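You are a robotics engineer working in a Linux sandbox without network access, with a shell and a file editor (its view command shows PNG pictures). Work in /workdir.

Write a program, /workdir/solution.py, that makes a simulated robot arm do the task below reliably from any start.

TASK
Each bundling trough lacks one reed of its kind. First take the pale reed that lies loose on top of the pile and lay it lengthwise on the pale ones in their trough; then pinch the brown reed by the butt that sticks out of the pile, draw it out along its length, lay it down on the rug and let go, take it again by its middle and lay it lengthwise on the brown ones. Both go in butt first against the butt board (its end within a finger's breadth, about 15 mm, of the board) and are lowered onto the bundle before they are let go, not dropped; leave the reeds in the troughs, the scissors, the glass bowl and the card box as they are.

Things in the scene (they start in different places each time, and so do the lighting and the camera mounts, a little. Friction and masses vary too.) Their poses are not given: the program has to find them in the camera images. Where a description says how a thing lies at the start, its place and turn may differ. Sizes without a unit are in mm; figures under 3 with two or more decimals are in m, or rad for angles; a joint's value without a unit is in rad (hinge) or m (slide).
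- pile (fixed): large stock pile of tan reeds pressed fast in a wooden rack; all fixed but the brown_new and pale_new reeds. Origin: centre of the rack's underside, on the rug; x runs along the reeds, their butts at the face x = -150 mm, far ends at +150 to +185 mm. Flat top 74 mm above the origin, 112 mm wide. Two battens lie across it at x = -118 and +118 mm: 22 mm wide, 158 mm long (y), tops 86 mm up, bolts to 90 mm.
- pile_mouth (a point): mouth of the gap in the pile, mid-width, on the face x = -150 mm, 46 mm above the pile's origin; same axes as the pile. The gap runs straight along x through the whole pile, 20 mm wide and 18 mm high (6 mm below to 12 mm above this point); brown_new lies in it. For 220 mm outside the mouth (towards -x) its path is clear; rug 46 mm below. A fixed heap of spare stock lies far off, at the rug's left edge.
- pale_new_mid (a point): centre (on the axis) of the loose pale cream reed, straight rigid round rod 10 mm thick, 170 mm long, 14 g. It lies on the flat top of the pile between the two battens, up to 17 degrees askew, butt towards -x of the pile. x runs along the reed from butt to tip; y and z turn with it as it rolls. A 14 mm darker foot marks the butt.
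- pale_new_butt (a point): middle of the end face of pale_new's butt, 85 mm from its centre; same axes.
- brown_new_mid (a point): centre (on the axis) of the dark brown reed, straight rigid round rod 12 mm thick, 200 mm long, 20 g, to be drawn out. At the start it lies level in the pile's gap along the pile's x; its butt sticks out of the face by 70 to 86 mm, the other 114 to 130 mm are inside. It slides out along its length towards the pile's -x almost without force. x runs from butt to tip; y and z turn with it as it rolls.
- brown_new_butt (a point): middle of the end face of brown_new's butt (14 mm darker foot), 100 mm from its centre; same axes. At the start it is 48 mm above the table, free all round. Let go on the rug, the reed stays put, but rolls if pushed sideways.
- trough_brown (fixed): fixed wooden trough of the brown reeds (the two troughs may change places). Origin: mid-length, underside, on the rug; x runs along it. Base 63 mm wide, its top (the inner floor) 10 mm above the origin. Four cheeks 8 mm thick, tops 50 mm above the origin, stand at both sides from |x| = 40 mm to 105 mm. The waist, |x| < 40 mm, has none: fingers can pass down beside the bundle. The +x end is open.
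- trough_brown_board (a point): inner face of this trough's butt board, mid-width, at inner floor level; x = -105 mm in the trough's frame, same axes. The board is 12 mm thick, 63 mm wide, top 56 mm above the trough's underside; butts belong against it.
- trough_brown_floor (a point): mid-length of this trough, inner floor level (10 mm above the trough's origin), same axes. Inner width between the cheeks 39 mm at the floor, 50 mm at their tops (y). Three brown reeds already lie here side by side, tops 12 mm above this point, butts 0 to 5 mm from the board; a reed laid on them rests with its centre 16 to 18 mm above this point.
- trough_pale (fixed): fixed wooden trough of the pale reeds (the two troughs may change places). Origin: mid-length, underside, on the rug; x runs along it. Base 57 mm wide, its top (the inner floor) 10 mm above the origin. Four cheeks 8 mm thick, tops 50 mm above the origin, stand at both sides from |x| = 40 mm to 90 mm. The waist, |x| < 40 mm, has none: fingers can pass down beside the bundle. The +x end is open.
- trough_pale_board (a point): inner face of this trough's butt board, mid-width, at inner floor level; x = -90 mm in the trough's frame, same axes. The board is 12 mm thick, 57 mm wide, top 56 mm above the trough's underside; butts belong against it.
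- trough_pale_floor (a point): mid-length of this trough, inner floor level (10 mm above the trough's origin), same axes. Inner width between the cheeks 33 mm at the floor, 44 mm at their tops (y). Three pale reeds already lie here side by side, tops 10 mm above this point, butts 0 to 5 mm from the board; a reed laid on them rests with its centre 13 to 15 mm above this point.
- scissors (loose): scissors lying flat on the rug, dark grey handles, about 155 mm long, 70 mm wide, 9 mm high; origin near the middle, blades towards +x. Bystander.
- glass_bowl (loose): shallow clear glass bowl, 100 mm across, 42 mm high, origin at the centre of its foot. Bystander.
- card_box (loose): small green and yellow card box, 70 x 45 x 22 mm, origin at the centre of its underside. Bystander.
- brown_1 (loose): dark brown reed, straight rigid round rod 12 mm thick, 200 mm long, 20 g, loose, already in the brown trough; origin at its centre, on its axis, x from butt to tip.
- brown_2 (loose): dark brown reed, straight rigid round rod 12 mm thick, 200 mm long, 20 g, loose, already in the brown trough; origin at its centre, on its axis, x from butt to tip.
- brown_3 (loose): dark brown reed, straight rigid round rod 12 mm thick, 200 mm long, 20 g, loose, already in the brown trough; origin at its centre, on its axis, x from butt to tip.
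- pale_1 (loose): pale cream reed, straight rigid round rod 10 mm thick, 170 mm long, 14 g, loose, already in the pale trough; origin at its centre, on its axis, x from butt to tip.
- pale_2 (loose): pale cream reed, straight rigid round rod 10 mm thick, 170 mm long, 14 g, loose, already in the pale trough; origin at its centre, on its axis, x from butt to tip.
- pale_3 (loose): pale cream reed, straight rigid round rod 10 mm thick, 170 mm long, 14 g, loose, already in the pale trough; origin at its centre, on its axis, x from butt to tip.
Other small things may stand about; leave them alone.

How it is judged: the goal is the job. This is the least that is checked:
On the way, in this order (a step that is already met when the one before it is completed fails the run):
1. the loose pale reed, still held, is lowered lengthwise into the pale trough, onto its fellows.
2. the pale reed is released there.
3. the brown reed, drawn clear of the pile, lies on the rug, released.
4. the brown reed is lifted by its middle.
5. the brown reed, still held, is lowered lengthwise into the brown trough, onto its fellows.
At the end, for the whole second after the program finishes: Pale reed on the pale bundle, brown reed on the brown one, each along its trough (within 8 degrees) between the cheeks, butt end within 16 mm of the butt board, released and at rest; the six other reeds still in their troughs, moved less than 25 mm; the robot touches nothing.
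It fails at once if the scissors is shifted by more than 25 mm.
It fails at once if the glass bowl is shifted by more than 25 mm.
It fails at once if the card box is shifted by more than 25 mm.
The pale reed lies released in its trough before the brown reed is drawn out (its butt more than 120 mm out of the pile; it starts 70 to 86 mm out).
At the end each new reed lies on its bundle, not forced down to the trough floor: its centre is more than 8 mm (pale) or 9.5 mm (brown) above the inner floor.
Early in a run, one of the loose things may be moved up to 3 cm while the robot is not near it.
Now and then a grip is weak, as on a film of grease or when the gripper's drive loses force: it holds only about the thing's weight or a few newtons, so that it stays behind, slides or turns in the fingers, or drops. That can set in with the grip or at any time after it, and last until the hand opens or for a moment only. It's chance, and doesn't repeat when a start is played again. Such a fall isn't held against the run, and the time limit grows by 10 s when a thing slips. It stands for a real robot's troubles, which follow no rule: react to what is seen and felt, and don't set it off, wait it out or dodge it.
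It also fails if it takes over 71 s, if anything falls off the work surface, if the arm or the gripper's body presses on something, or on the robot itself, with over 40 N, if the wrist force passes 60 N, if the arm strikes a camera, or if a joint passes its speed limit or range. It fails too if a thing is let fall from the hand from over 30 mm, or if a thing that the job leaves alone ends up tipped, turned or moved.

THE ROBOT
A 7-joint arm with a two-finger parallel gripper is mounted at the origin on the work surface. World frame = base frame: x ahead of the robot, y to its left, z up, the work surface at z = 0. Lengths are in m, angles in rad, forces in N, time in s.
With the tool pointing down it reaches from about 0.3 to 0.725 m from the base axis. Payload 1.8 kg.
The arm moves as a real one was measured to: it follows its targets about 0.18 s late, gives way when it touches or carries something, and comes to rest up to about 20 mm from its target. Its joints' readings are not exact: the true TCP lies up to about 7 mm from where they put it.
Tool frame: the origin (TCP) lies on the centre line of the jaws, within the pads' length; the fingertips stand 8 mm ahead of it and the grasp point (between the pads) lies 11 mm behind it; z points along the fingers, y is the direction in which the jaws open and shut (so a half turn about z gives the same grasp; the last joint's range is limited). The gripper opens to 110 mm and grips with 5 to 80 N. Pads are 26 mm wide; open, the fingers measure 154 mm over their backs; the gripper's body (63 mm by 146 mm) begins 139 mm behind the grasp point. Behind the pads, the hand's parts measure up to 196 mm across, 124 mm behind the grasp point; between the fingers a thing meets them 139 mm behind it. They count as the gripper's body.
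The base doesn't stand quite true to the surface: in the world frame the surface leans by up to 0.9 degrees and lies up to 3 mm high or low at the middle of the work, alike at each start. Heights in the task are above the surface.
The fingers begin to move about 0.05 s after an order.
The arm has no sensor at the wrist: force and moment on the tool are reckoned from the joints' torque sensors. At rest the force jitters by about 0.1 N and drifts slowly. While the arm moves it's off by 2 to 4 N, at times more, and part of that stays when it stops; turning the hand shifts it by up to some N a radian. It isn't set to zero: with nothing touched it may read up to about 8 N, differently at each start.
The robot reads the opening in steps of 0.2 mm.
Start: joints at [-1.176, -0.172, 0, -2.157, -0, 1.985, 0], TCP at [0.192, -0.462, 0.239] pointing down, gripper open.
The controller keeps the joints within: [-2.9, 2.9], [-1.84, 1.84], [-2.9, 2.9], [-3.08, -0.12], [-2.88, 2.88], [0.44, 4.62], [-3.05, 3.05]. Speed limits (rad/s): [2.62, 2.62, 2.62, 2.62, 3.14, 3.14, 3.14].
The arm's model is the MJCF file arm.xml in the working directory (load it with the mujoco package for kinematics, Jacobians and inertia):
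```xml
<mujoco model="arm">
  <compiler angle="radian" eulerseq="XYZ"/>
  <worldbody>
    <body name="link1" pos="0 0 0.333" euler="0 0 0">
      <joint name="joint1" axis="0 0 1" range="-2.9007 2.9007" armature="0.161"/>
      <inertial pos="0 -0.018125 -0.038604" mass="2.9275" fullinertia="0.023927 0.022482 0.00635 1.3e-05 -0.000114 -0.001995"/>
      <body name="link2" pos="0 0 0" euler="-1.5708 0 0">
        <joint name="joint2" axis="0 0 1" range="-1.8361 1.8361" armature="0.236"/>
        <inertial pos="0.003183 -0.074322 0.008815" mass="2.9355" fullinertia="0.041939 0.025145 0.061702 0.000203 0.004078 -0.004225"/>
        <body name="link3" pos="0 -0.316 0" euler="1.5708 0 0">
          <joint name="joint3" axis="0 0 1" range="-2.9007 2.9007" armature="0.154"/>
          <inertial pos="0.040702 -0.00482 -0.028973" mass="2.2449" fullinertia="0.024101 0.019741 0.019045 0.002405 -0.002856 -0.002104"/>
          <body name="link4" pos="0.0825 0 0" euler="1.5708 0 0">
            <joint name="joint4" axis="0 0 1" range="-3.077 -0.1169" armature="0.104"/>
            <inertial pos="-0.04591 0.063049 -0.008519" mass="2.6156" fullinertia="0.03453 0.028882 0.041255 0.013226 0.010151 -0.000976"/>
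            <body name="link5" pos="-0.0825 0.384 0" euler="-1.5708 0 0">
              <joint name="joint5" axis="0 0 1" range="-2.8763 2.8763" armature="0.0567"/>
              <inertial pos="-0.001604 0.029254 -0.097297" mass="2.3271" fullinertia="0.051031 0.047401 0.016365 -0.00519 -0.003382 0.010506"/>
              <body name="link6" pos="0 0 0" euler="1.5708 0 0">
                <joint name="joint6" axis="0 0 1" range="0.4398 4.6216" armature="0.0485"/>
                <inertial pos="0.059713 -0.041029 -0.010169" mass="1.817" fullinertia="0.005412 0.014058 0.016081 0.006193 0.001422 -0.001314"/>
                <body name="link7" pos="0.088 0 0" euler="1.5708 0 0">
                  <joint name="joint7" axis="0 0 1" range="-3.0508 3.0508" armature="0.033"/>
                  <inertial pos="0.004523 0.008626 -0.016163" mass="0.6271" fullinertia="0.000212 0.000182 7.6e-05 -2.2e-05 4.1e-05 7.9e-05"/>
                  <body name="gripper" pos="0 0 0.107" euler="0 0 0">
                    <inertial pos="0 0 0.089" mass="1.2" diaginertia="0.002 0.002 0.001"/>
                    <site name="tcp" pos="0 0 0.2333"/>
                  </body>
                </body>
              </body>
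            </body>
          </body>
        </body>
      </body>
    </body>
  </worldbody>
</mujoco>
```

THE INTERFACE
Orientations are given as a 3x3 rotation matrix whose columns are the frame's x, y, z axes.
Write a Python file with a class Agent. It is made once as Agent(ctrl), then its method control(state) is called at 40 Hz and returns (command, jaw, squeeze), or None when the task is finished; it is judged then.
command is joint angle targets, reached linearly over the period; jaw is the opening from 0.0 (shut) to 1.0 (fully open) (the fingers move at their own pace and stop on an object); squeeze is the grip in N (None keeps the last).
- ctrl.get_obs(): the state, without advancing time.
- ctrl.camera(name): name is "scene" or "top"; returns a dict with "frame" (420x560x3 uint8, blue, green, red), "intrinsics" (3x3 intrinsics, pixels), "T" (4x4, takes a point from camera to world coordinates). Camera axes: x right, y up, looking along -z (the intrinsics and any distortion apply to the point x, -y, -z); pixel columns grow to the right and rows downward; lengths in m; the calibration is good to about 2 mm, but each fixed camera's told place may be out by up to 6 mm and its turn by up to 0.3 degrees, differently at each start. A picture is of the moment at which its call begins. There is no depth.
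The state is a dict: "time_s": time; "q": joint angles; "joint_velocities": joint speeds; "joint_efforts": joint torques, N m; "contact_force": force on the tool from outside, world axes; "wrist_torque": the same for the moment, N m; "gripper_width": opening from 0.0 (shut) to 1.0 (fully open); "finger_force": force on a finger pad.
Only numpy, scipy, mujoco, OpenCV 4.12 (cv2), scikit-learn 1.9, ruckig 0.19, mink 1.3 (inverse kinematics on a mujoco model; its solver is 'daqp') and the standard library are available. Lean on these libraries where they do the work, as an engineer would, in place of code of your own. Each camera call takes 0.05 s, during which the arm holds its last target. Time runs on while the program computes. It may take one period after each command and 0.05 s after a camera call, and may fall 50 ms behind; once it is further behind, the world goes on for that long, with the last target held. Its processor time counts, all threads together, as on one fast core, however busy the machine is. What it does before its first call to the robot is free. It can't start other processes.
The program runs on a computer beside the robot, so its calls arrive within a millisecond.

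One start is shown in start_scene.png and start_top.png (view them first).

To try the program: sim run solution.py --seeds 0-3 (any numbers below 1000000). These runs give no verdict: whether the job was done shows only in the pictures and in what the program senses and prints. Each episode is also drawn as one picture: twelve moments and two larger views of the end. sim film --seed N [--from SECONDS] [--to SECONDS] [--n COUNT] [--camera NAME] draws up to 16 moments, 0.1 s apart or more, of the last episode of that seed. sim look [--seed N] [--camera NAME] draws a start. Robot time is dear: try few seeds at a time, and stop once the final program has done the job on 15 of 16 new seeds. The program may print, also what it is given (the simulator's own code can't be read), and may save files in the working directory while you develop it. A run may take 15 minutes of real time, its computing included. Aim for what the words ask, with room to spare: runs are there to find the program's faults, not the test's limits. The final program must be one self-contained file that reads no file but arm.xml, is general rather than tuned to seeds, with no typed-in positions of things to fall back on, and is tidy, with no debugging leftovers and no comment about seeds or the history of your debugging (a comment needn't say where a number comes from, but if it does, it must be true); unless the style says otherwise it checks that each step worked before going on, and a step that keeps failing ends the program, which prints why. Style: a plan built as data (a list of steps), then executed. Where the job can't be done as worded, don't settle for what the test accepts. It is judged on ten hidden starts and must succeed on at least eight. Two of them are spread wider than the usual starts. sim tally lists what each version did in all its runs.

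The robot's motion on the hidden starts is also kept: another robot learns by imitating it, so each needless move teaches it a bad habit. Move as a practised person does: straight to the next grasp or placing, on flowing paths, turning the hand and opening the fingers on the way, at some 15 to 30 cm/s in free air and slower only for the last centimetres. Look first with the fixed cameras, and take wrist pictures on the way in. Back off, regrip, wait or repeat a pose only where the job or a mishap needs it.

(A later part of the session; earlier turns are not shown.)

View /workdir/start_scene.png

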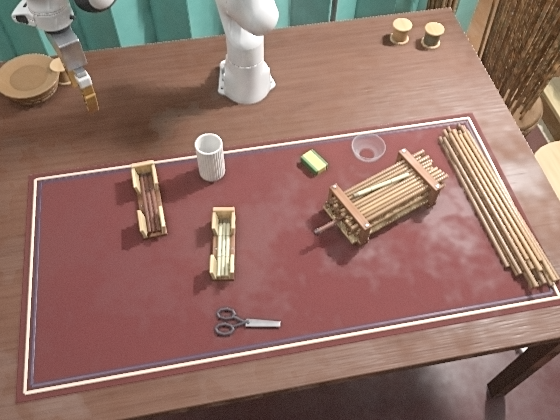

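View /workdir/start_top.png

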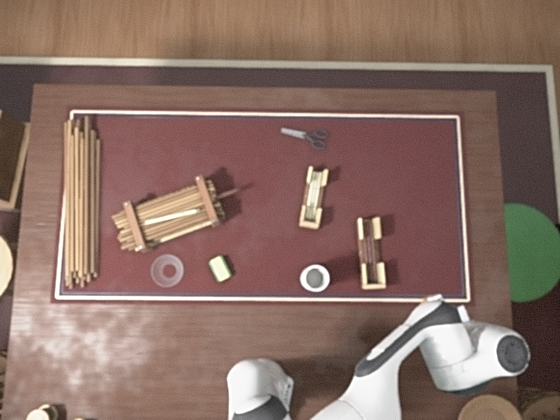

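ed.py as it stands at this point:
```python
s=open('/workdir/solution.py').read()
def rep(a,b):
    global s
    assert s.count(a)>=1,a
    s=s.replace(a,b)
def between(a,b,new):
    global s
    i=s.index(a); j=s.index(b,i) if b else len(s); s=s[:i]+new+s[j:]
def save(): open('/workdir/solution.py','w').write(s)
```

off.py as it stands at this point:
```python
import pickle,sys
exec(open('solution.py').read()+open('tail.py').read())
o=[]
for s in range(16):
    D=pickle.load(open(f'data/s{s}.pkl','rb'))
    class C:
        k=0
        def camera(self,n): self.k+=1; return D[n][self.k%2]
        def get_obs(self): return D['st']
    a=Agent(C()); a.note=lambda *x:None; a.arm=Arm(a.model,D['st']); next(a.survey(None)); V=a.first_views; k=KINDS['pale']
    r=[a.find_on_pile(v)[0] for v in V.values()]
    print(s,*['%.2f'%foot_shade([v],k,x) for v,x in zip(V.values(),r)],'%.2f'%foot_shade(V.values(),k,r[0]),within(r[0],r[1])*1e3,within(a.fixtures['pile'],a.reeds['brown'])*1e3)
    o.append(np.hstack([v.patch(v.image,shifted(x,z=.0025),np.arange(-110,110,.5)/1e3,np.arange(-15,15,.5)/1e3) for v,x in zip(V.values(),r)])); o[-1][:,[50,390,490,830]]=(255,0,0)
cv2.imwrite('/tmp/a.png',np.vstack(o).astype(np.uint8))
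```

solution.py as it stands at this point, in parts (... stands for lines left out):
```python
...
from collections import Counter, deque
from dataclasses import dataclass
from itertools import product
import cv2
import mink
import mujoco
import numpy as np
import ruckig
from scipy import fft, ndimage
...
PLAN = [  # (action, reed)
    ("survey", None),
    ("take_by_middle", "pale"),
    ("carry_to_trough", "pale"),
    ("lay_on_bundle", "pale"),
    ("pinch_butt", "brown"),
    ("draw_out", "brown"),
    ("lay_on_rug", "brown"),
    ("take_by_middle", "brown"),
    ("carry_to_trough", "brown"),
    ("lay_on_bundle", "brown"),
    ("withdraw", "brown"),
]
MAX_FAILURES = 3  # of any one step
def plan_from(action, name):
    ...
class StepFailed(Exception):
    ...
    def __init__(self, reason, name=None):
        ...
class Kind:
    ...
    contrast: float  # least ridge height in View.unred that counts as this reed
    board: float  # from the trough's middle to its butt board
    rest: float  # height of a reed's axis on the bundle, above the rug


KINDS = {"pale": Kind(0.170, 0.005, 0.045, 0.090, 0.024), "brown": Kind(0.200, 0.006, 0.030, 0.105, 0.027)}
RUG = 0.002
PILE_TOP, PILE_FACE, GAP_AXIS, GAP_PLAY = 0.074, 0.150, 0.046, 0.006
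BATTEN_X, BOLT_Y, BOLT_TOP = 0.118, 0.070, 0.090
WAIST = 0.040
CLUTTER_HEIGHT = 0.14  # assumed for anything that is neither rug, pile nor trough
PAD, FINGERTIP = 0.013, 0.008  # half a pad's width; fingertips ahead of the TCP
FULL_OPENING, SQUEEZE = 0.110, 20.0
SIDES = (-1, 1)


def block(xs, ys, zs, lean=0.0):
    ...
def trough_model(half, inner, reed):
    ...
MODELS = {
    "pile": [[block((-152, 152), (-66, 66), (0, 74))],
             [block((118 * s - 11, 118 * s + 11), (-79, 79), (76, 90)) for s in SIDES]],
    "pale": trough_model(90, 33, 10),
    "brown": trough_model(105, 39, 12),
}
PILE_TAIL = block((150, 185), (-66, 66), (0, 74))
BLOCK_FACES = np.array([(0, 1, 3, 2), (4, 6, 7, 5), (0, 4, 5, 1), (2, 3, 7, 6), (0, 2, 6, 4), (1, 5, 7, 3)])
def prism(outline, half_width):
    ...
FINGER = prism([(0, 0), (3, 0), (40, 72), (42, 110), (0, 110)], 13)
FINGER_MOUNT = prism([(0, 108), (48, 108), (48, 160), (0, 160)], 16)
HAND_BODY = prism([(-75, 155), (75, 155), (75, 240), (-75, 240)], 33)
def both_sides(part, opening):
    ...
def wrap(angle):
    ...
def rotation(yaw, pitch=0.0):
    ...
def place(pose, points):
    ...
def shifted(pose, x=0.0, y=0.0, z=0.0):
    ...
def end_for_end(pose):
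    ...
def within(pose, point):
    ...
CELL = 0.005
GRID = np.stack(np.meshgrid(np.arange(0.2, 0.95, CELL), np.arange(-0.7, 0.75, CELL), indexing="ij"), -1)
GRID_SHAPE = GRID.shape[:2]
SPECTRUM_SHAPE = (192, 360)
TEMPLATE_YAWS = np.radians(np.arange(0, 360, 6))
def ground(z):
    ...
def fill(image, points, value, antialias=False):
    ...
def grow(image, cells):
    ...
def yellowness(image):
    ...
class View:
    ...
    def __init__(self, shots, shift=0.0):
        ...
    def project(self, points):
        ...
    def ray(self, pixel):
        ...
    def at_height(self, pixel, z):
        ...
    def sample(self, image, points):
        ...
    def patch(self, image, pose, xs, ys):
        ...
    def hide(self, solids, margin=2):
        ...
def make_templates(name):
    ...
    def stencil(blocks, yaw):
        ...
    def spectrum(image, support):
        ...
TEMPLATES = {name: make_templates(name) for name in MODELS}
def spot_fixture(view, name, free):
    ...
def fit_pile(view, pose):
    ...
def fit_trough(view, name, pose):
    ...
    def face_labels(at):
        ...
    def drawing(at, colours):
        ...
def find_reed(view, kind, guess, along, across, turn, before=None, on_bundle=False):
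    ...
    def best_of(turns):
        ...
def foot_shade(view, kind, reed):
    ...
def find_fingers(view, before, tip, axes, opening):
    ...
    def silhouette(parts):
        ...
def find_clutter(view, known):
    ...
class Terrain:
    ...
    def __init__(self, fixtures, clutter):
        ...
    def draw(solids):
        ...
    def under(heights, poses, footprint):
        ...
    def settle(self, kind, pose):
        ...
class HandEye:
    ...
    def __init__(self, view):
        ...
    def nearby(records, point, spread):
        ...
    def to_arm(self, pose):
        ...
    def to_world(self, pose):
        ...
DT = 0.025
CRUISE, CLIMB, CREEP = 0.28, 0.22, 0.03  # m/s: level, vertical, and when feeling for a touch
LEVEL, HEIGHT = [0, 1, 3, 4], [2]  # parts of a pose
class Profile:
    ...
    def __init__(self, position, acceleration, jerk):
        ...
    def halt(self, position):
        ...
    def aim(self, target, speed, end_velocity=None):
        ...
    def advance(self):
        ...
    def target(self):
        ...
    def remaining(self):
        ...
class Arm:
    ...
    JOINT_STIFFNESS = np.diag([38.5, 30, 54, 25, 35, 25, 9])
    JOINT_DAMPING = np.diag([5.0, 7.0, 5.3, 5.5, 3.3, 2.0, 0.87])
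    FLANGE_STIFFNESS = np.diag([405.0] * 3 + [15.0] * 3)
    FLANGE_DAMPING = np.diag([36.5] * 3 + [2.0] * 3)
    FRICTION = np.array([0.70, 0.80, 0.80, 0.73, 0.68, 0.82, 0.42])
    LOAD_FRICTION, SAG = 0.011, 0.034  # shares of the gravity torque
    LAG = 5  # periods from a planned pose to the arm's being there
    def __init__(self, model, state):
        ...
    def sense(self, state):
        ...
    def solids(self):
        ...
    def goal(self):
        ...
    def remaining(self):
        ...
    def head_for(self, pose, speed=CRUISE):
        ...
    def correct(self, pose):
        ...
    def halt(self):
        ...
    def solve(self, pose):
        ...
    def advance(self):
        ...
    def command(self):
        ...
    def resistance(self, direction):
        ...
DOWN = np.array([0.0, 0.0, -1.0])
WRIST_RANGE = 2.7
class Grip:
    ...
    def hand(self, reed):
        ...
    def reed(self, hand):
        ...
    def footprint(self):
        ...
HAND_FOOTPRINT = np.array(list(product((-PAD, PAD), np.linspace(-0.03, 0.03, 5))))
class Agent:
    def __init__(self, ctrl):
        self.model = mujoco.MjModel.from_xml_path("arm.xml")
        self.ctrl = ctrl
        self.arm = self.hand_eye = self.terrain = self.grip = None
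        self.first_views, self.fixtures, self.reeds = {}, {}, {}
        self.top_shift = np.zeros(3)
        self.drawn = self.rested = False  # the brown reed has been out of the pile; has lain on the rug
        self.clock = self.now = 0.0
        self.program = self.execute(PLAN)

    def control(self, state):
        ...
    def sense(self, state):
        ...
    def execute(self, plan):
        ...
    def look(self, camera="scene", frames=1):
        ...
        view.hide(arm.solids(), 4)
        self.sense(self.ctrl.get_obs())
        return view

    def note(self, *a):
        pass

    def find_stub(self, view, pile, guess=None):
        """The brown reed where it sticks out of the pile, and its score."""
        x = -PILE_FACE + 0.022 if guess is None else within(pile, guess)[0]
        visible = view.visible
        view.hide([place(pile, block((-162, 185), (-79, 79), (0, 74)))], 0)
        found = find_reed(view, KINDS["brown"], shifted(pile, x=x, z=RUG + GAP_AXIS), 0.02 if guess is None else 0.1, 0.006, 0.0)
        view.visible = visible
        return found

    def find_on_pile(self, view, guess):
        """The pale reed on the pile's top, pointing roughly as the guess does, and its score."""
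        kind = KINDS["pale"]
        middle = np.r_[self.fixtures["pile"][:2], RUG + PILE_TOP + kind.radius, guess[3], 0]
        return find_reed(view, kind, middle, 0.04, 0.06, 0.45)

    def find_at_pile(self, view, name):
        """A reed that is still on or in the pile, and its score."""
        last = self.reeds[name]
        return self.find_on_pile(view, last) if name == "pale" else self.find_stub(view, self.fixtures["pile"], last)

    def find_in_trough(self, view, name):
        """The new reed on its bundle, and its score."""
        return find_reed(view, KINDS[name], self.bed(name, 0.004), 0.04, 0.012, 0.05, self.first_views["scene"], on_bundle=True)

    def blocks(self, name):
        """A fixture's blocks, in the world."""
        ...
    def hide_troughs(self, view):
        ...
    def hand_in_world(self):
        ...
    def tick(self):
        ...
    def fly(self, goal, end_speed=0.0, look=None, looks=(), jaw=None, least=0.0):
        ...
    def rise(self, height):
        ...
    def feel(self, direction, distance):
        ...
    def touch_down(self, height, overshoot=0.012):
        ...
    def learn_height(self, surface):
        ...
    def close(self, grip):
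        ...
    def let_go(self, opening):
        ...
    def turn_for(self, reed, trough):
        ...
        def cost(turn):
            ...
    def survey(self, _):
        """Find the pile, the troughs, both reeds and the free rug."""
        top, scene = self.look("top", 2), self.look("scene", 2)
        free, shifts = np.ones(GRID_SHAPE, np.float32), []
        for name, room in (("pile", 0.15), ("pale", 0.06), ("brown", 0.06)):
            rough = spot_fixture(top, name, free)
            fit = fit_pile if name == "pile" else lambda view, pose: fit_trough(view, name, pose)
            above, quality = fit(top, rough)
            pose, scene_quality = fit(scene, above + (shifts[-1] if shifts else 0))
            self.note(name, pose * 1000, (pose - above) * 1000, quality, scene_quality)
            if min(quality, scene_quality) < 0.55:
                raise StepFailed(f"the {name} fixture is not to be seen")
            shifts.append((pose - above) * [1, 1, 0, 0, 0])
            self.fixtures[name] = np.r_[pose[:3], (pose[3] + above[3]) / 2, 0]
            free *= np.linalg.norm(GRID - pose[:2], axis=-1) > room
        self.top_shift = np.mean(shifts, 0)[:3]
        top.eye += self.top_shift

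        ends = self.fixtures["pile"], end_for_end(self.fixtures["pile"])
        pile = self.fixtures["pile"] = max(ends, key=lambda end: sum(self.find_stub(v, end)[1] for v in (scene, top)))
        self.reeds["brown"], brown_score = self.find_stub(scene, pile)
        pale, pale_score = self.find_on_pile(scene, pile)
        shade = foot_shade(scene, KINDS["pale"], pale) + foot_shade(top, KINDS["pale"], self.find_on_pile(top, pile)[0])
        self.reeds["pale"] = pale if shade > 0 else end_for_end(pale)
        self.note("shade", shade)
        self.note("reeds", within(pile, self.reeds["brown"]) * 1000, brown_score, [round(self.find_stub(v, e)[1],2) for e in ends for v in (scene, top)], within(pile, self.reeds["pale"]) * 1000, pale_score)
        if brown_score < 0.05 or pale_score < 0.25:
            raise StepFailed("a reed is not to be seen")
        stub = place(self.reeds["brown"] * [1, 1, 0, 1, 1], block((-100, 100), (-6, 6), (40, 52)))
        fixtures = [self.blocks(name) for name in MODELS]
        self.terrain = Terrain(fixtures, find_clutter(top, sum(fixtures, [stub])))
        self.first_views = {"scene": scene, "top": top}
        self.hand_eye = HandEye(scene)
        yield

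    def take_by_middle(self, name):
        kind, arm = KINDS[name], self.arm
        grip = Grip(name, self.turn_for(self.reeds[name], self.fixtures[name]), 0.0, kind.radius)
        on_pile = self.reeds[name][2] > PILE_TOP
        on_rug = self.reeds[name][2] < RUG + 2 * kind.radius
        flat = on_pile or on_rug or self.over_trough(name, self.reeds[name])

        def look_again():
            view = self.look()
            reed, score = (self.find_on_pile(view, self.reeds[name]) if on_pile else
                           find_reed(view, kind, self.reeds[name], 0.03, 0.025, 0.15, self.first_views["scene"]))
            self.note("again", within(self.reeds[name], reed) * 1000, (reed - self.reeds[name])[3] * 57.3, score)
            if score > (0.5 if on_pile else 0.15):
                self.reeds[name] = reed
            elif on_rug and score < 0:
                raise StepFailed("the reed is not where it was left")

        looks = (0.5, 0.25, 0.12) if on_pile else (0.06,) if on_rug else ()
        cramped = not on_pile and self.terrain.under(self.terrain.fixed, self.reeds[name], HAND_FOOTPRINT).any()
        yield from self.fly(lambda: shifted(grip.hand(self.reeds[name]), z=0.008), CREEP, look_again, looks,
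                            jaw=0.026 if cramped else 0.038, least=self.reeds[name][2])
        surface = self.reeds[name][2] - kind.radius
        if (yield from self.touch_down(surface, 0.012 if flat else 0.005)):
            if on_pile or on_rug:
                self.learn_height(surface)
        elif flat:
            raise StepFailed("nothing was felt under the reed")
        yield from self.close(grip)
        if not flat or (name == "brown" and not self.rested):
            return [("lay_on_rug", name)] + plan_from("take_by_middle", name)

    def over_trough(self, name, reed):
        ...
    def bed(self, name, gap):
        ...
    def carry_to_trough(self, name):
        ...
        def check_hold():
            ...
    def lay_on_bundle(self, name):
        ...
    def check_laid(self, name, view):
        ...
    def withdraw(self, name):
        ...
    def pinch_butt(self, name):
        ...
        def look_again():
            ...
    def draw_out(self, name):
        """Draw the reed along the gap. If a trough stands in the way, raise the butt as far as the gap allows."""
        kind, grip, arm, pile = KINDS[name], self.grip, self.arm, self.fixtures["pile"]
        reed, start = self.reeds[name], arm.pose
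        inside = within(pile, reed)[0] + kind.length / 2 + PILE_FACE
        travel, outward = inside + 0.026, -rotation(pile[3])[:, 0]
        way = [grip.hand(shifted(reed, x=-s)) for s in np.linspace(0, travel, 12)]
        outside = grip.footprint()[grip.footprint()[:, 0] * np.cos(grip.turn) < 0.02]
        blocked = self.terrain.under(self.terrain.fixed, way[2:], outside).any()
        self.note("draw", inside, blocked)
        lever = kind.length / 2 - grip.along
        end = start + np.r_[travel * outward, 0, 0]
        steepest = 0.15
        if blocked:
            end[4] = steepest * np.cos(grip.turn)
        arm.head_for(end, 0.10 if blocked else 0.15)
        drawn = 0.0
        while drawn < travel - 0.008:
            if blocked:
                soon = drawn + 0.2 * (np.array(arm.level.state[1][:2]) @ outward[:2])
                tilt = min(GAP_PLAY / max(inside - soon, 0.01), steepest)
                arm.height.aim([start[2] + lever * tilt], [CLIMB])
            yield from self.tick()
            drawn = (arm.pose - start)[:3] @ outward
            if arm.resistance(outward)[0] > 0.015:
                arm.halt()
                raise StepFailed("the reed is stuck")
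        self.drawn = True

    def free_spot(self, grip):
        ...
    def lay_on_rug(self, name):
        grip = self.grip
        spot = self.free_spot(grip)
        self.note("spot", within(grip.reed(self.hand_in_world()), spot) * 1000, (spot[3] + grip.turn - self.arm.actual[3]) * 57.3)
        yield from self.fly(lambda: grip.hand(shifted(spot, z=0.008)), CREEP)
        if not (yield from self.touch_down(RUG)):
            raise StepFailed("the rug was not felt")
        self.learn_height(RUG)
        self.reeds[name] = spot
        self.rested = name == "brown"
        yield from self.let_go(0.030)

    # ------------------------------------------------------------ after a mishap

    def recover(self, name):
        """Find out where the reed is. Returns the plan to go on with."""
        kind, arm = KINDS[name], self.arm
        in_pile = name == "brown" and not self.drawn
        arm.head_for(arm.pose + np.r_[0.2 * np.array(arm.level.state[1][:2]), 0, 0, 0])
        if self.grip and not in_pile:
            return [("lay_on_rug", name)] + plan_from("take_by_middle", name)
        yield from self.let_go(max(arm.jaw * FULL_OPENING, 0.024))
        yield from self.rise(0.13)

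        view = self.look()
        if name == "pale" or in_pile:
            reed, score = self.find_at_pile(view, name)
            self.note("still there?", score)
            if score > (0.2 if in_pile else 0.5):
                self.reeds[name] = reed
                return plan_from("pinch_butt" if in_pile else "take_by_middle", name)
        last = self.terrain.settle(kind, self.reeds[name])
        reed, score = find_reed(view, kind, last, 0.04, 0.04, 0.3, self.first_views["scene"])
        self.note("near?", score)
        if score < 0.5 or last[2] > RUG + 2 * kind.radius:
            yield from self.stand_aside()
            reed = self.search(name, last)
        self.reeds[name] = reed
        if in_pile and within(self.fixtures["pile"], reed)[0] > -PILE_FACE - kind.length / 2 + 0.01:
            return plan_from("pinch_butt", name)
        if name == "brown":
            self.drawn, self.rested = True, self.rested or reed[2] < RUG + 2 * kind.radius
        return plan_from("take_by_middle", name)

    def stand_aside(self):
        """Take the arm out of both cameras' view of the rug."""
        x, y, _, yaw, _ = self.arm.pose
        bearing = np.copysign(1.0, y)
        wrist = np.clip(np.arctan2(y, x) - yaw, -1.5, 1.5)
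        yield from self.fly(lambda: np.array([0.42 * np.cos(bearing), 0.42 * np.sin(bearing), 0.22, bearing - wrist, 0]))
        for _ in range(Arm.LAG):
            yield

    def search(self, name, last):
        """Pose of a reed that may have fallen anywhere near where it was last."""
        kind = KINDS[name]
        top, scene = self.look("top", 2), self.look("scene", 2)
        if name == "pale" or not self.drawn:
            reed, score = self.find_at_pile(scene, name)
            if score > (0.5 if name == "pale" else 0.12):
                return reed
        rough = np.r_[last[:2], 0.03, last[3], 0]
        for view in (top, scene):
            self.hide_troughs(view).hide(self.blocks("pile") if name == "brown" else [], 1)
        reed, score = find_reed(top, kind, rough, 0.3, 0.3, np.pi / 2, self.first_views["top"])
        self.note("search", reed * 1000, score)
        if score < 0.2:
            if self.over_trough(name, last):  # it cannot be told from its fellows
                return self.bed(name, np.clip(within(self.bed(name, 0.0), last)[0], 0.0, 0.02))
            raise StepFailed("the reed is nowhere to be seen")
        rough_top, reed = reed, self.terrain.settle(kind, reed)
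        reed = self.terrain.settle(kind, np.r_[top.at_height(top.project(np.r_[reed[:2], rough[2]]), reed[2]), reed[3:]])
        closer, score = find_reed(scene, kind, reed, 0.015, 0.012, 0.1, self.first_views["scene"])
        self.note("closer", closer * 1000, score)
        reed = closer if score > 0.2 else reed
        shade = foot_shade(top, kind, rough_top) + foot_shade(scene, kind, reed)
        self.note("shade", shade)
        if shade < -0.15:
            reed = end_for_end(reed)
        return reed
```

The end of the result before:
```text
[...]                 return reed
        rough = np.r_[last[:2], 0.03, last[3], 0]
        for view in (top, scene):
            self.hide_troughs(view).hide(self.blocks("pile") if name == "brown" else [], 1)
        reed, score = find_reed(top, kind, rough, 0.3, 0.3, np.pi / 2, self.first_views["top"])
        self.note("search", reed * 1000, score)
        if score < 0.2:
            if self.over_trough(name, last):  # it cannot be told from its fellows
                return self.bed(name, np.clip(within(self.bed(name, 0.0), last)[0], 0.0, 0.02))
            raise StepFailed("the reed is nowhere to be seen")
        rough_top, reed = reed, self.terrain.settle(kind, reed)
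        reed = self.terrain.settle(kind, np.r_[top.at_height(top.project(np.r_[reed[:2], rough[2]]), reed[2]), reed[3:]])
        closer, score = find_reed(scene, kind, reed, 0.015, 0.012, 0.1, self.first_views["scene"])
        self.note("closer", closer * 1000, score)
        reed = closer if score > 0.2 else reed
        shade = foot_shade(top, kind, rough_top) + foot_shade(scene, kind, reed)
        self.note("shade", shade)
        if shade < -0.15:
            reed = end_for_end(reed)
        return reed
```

```bash
cd /workdir; python - <<'E'
from ed import *
between("    def find_stub","    def find_on_pile",'''    def find_stub(self, view, pile, last=None):
        """The brown reed where it sticks out of the pile, and its score. Once seen, it may since have been drawn."""
        kind, visible = KINDS["brown"], view.visible

        def in_gap(out, y=0.0):
            """More than half out, the reed droops as far as the gap and the rug allow."""
            inside = max(kind.length - out, 0.005)
            droop = min(GAP_PLAY / inside, (GAP_AXIS - kind.radius) / out) if out > inside else 0.0
            return shifted(shifted(pile, -PILE_FACE, y, RUG + GAP_AXIS) - [0, 0, 0, 0, droop], x=kind.length / 2 - out)

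        def out_of(reed):
            return kind.length / 2 - PILE_FACE - within(pile, reed)[0]

        view.hide([place(pile, block((-162, 185), (-79, 79), (0, 74)))], 0)
        guesses = [STUB] if last is None else [out_of(last), 0.11, 0.15, 0.18]
        found = [find_reed(view, kind, in_gap(out), 0.035, 0.006, 0.0) for out in guesses]
        view.visible = visible
        reed, score = max(found, key=lambda f: f[1] + 0.08 * (f is found[0]))
        return in_gap(out_of(reed), within(pile, reed)[1]), score

''')
rep("PILE_TOP, PILE_FACE, GAP_AXIS, GAP_PLAY = 0.074, 0.150, 0.046, 0.006\n","PILE_TOP, PILE_FACE, GAP_AXIS, GAP_PLAY = 0.074, 0.150, 0.046, 0.006\nSTUB = 0.078  # about this much of the brown reed sticks out at first\n")
rep("self.drawn = self.rested = False  # the brown reed has been out of the pile; has lain on the rug","self.drawn = False  # whether the brown reed is out of the pile\n        self.rested = set()  # reeds that have lain on the rug")
rep('(name == "brown" and not self.rested)','(name == "brown" and name not in self.rested)')
rep('self.rested = name == "brown"','self.rested.add(name)')
rep("if min(quality, scene_quality) < 0.55:","if quality < 0.3 or scene_quality < 0.55:")
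rep("""        flat = on_pile or on_rug or self.over_trough(name, self.reeds[name])
""","""        on_bundle = not on_pile and self.over_trough(name, self.reeds[name])
        flat = on_pile or on_rug or on_bundle
        if on_bundle:  # the fingers must keep to the waist
            grip.along = -max(within(self.fixtures[name], self.reeds[name])[0] - 0.012, 0.0)
""")
between("        travel, outward =","        self.drawn = True",'''        travel, outward = inside + 0.028, -rotation(pile[3])[:, 0]
        level = grip.hand(np.r_[reed[:2], RUG + GAP_AXIS, reed[3], 0])
        way = [level + np.r_[s * outward, 0, 0] for s in np.linspace(0.02, travel, 10)]
        outside = grip.footprint()[grip.footprint()[:, 0] * np.cos(grip.turn) < 0.02]
        blocked = self.terrain.under(self.terrain.fixed, way, outside).any()
        self.note("draw", inside, blocked)
        steepest, speed = (0.15, 0.10) if blocked else (0.0, 0.15)
        height, lever = self.hand_eye.to_arm(level)[2], kind.length / 2 - grip.along
        arm.head_for(np.r_[start[:3] + travel * outward, start[3], steepest * np.cos(grip.turn)], speed)
        drawn = 0.0
        while drawn < travel - 0.007:
            tilt = min(GAP_PLAY / max(inside - drawn - 0.15 * speed, 0.01), steepest)
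            arm.height.aim([height + lever * tilt], [CLIMB])
            yield from self.tick()
            drawn = (arm.pose - start)[:3] @ outward
            if arm.resistance(outward)[0] > 0.015:
                arm.halt()
                raise StepFailed("the reed is stuck")
''')
between("    def recover","    def stand_aside",'''    def recover(self, name):
        """Find out where the reed is. Returns the plan to go on with."""
        kind, arm = KINDS[name], self.arm
        arm.head_for(arm.pose + np.r_[0.2 * np.array(arm.level.state[1][:2]), 0, 0, 0])
        if self.grip and (name == "pale" or self.drawn):
            return [("lay_on_rug", name)] + plan_from("take_by_middle", name)
        yield from self.let_go(max(arm.jaw * FULL_OPENING, 0.024))
        yield from self.rise(0.13)
        reed = self.glance(self.look(), name)
        if reed is None:
            yield from self.stand_aside()
            reed = self.search(name)
        self.reeds[name] = reed
        self.note("found", reed * 1000)
        if reed[2] < RUG + 2 * kind.radius:
            self.rested.add(name)
        elif name == "brown" and not self.drawn:
            x, y, _ = within(self.fixtures["pile"], shifted(reed, x=kind.length / 2))
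            if x > -PILE_FACE and abs(y) < 0.012:
                return plan_from("pinch_butt", name)
        self.drawn = name == "brown"
        return plan_from("take_by_middle", name)

    def glance(self, view, name):
        """Pose of a reed that is plain to see at the pile, in its trough or on the rug where it was last; else None."""
        kind, last, found = KINDS[name], self.reeds[name], []
        if name == "pale":
            found.append((*self.find_on_pile(view, last), 0.5))
        elif not self.drawn:
            found.append((*self.find_stub(view, self.fixtures["pile"], last), 0.2))
        if name == "pale" or self.drawn:
            found.append((*self.find_in_trough(view, name), 0.4))
        reed, score = find_reed(view, kind, np.r_[last[:2], RUG + kind.radius, last[3], 0], 0.04, 0.05, 0.3, self.first_views["scene"])
        if self.terrain.settle(kind, reed)[2] < RUG + 2 * kind.radius:
            found.append((reed, score, 0.5))
        self.note("glance", [round(f[1], 2) for f in found])
        reed, score, needed = max(found, key=lambda f: f[1] - f[2], default=(None, 0, 1))
        return reed if score > needed else None

''')
between("    def search","        rough = np.r_",'''    def search(self, name):
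        """Pose of a reed that may have fallen anywhere near where it was last."""
        kind, last = KINDS[name], self.reeds[name]
        top, scene = self.look("top", 2), self.look("scene", 2)
        reed = self.glance(scene, name)
        if reed is not None:
            return reed
''')
between("    def find_at_pile","    def find_in_trough","")
save()
E
sed -i "s/^    o.append(np.hstack.*/    o.append(np.uint8(a.terrain.all[::-1,::-1]*1700))/; s/^cv2.imwrite.*/cv2.imwrite('\/tmp\/a.png',cv2.resize(np.vstack([np.hstack(o[i:i+4]) for i in range(0,16,4)]),None,fx=1.5,fy=1.5))/; s/r=\[a.find_on_pile(v)\[0\]/r=[a.find_on_pile(v,a.fixtures['pile'])[0]/; s/foot_shade(\[v\],k,x)/foot_shade(v,k,x)/; s/'%.2f'%foot_shade(V.values(),k,r\[0\]),//" off.py; python off.py; python fake.py 3 | tail -8
```

View /tmp/a.png

```text
0 0.23 0.09 [ 2.  -1.5  0. ] [-128.    6.   48.]
1 -0.10 -0.17 [-0.   1.5  0. ] [-130.    0.   48.]
2 0.18 0.12 [4. 0. 0.] [-130.    3.   48.]
3 0.21 0.11 [4. 0. 0.] [-138.     1.5   48. ]
4 0.18 0.18 [-2.  -1.5  0. ] [-130.     1.5   48. ]
5 0.06 0.25 [-1.8 -0.2  0. ] [-132.     1.5   48. ]
6 0.21 0.08 [ 2. -0.  0.] [-122.    6.   48.]
7 0.18 0.12 [-2.   1.5  0. ] [-134.    6.   48.]
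8 0.16 0.07 [4.  1.5 0. ] [-124.    0.   48.]
9 0.05 0.21 [-1.8 -0.   0. ] [-128.     1.5   48. ]
10 0.15 0.09 [ 2.  -1.5  0. ] [-130.   -0.   48.]
11 0.17 0.07 [4.  1.5 0. ] [-136.    6.   48.]
12 0.09 0.18 [4.1 1.4 0. ] [-130.     1.5   48. ]
13 0.20 0.21 [2. 3. 0.] [-136.    6.   48.]
14 0.13 0.23 [0.  1.5 0. ] [-126.   -0.   48.]
15 0.10 0.18 [4.  1.5 0. ] [-128.    -1.5   48. ]
10.68 fingers [ 226.4 -353.5  219.9  -33.4    0. ] [-9.2  9.2] 0.05
10.73 glance [np.float32(-0.16), np.float32(-0.76)]
10.97 fingers [ 226.4 -353.5  219.9  -32.9    0. ] [-9.2  9.2] 0.05
11.07 glance [np.float32(-0.16), np.float32(-0.76)]
11.07 search [ 509.7 -124.3   30.   628.9    0. ] 0.0
11.1 s: recover (pale) failed: the reed is nowhere to be seen
giving up: recover has failed 3 times
key 17023 slow [(0.0, 0.68), (1.4, 0.08), (8.0, 0.07), (10.1, 0.54), (10.5, 0.58)]
```

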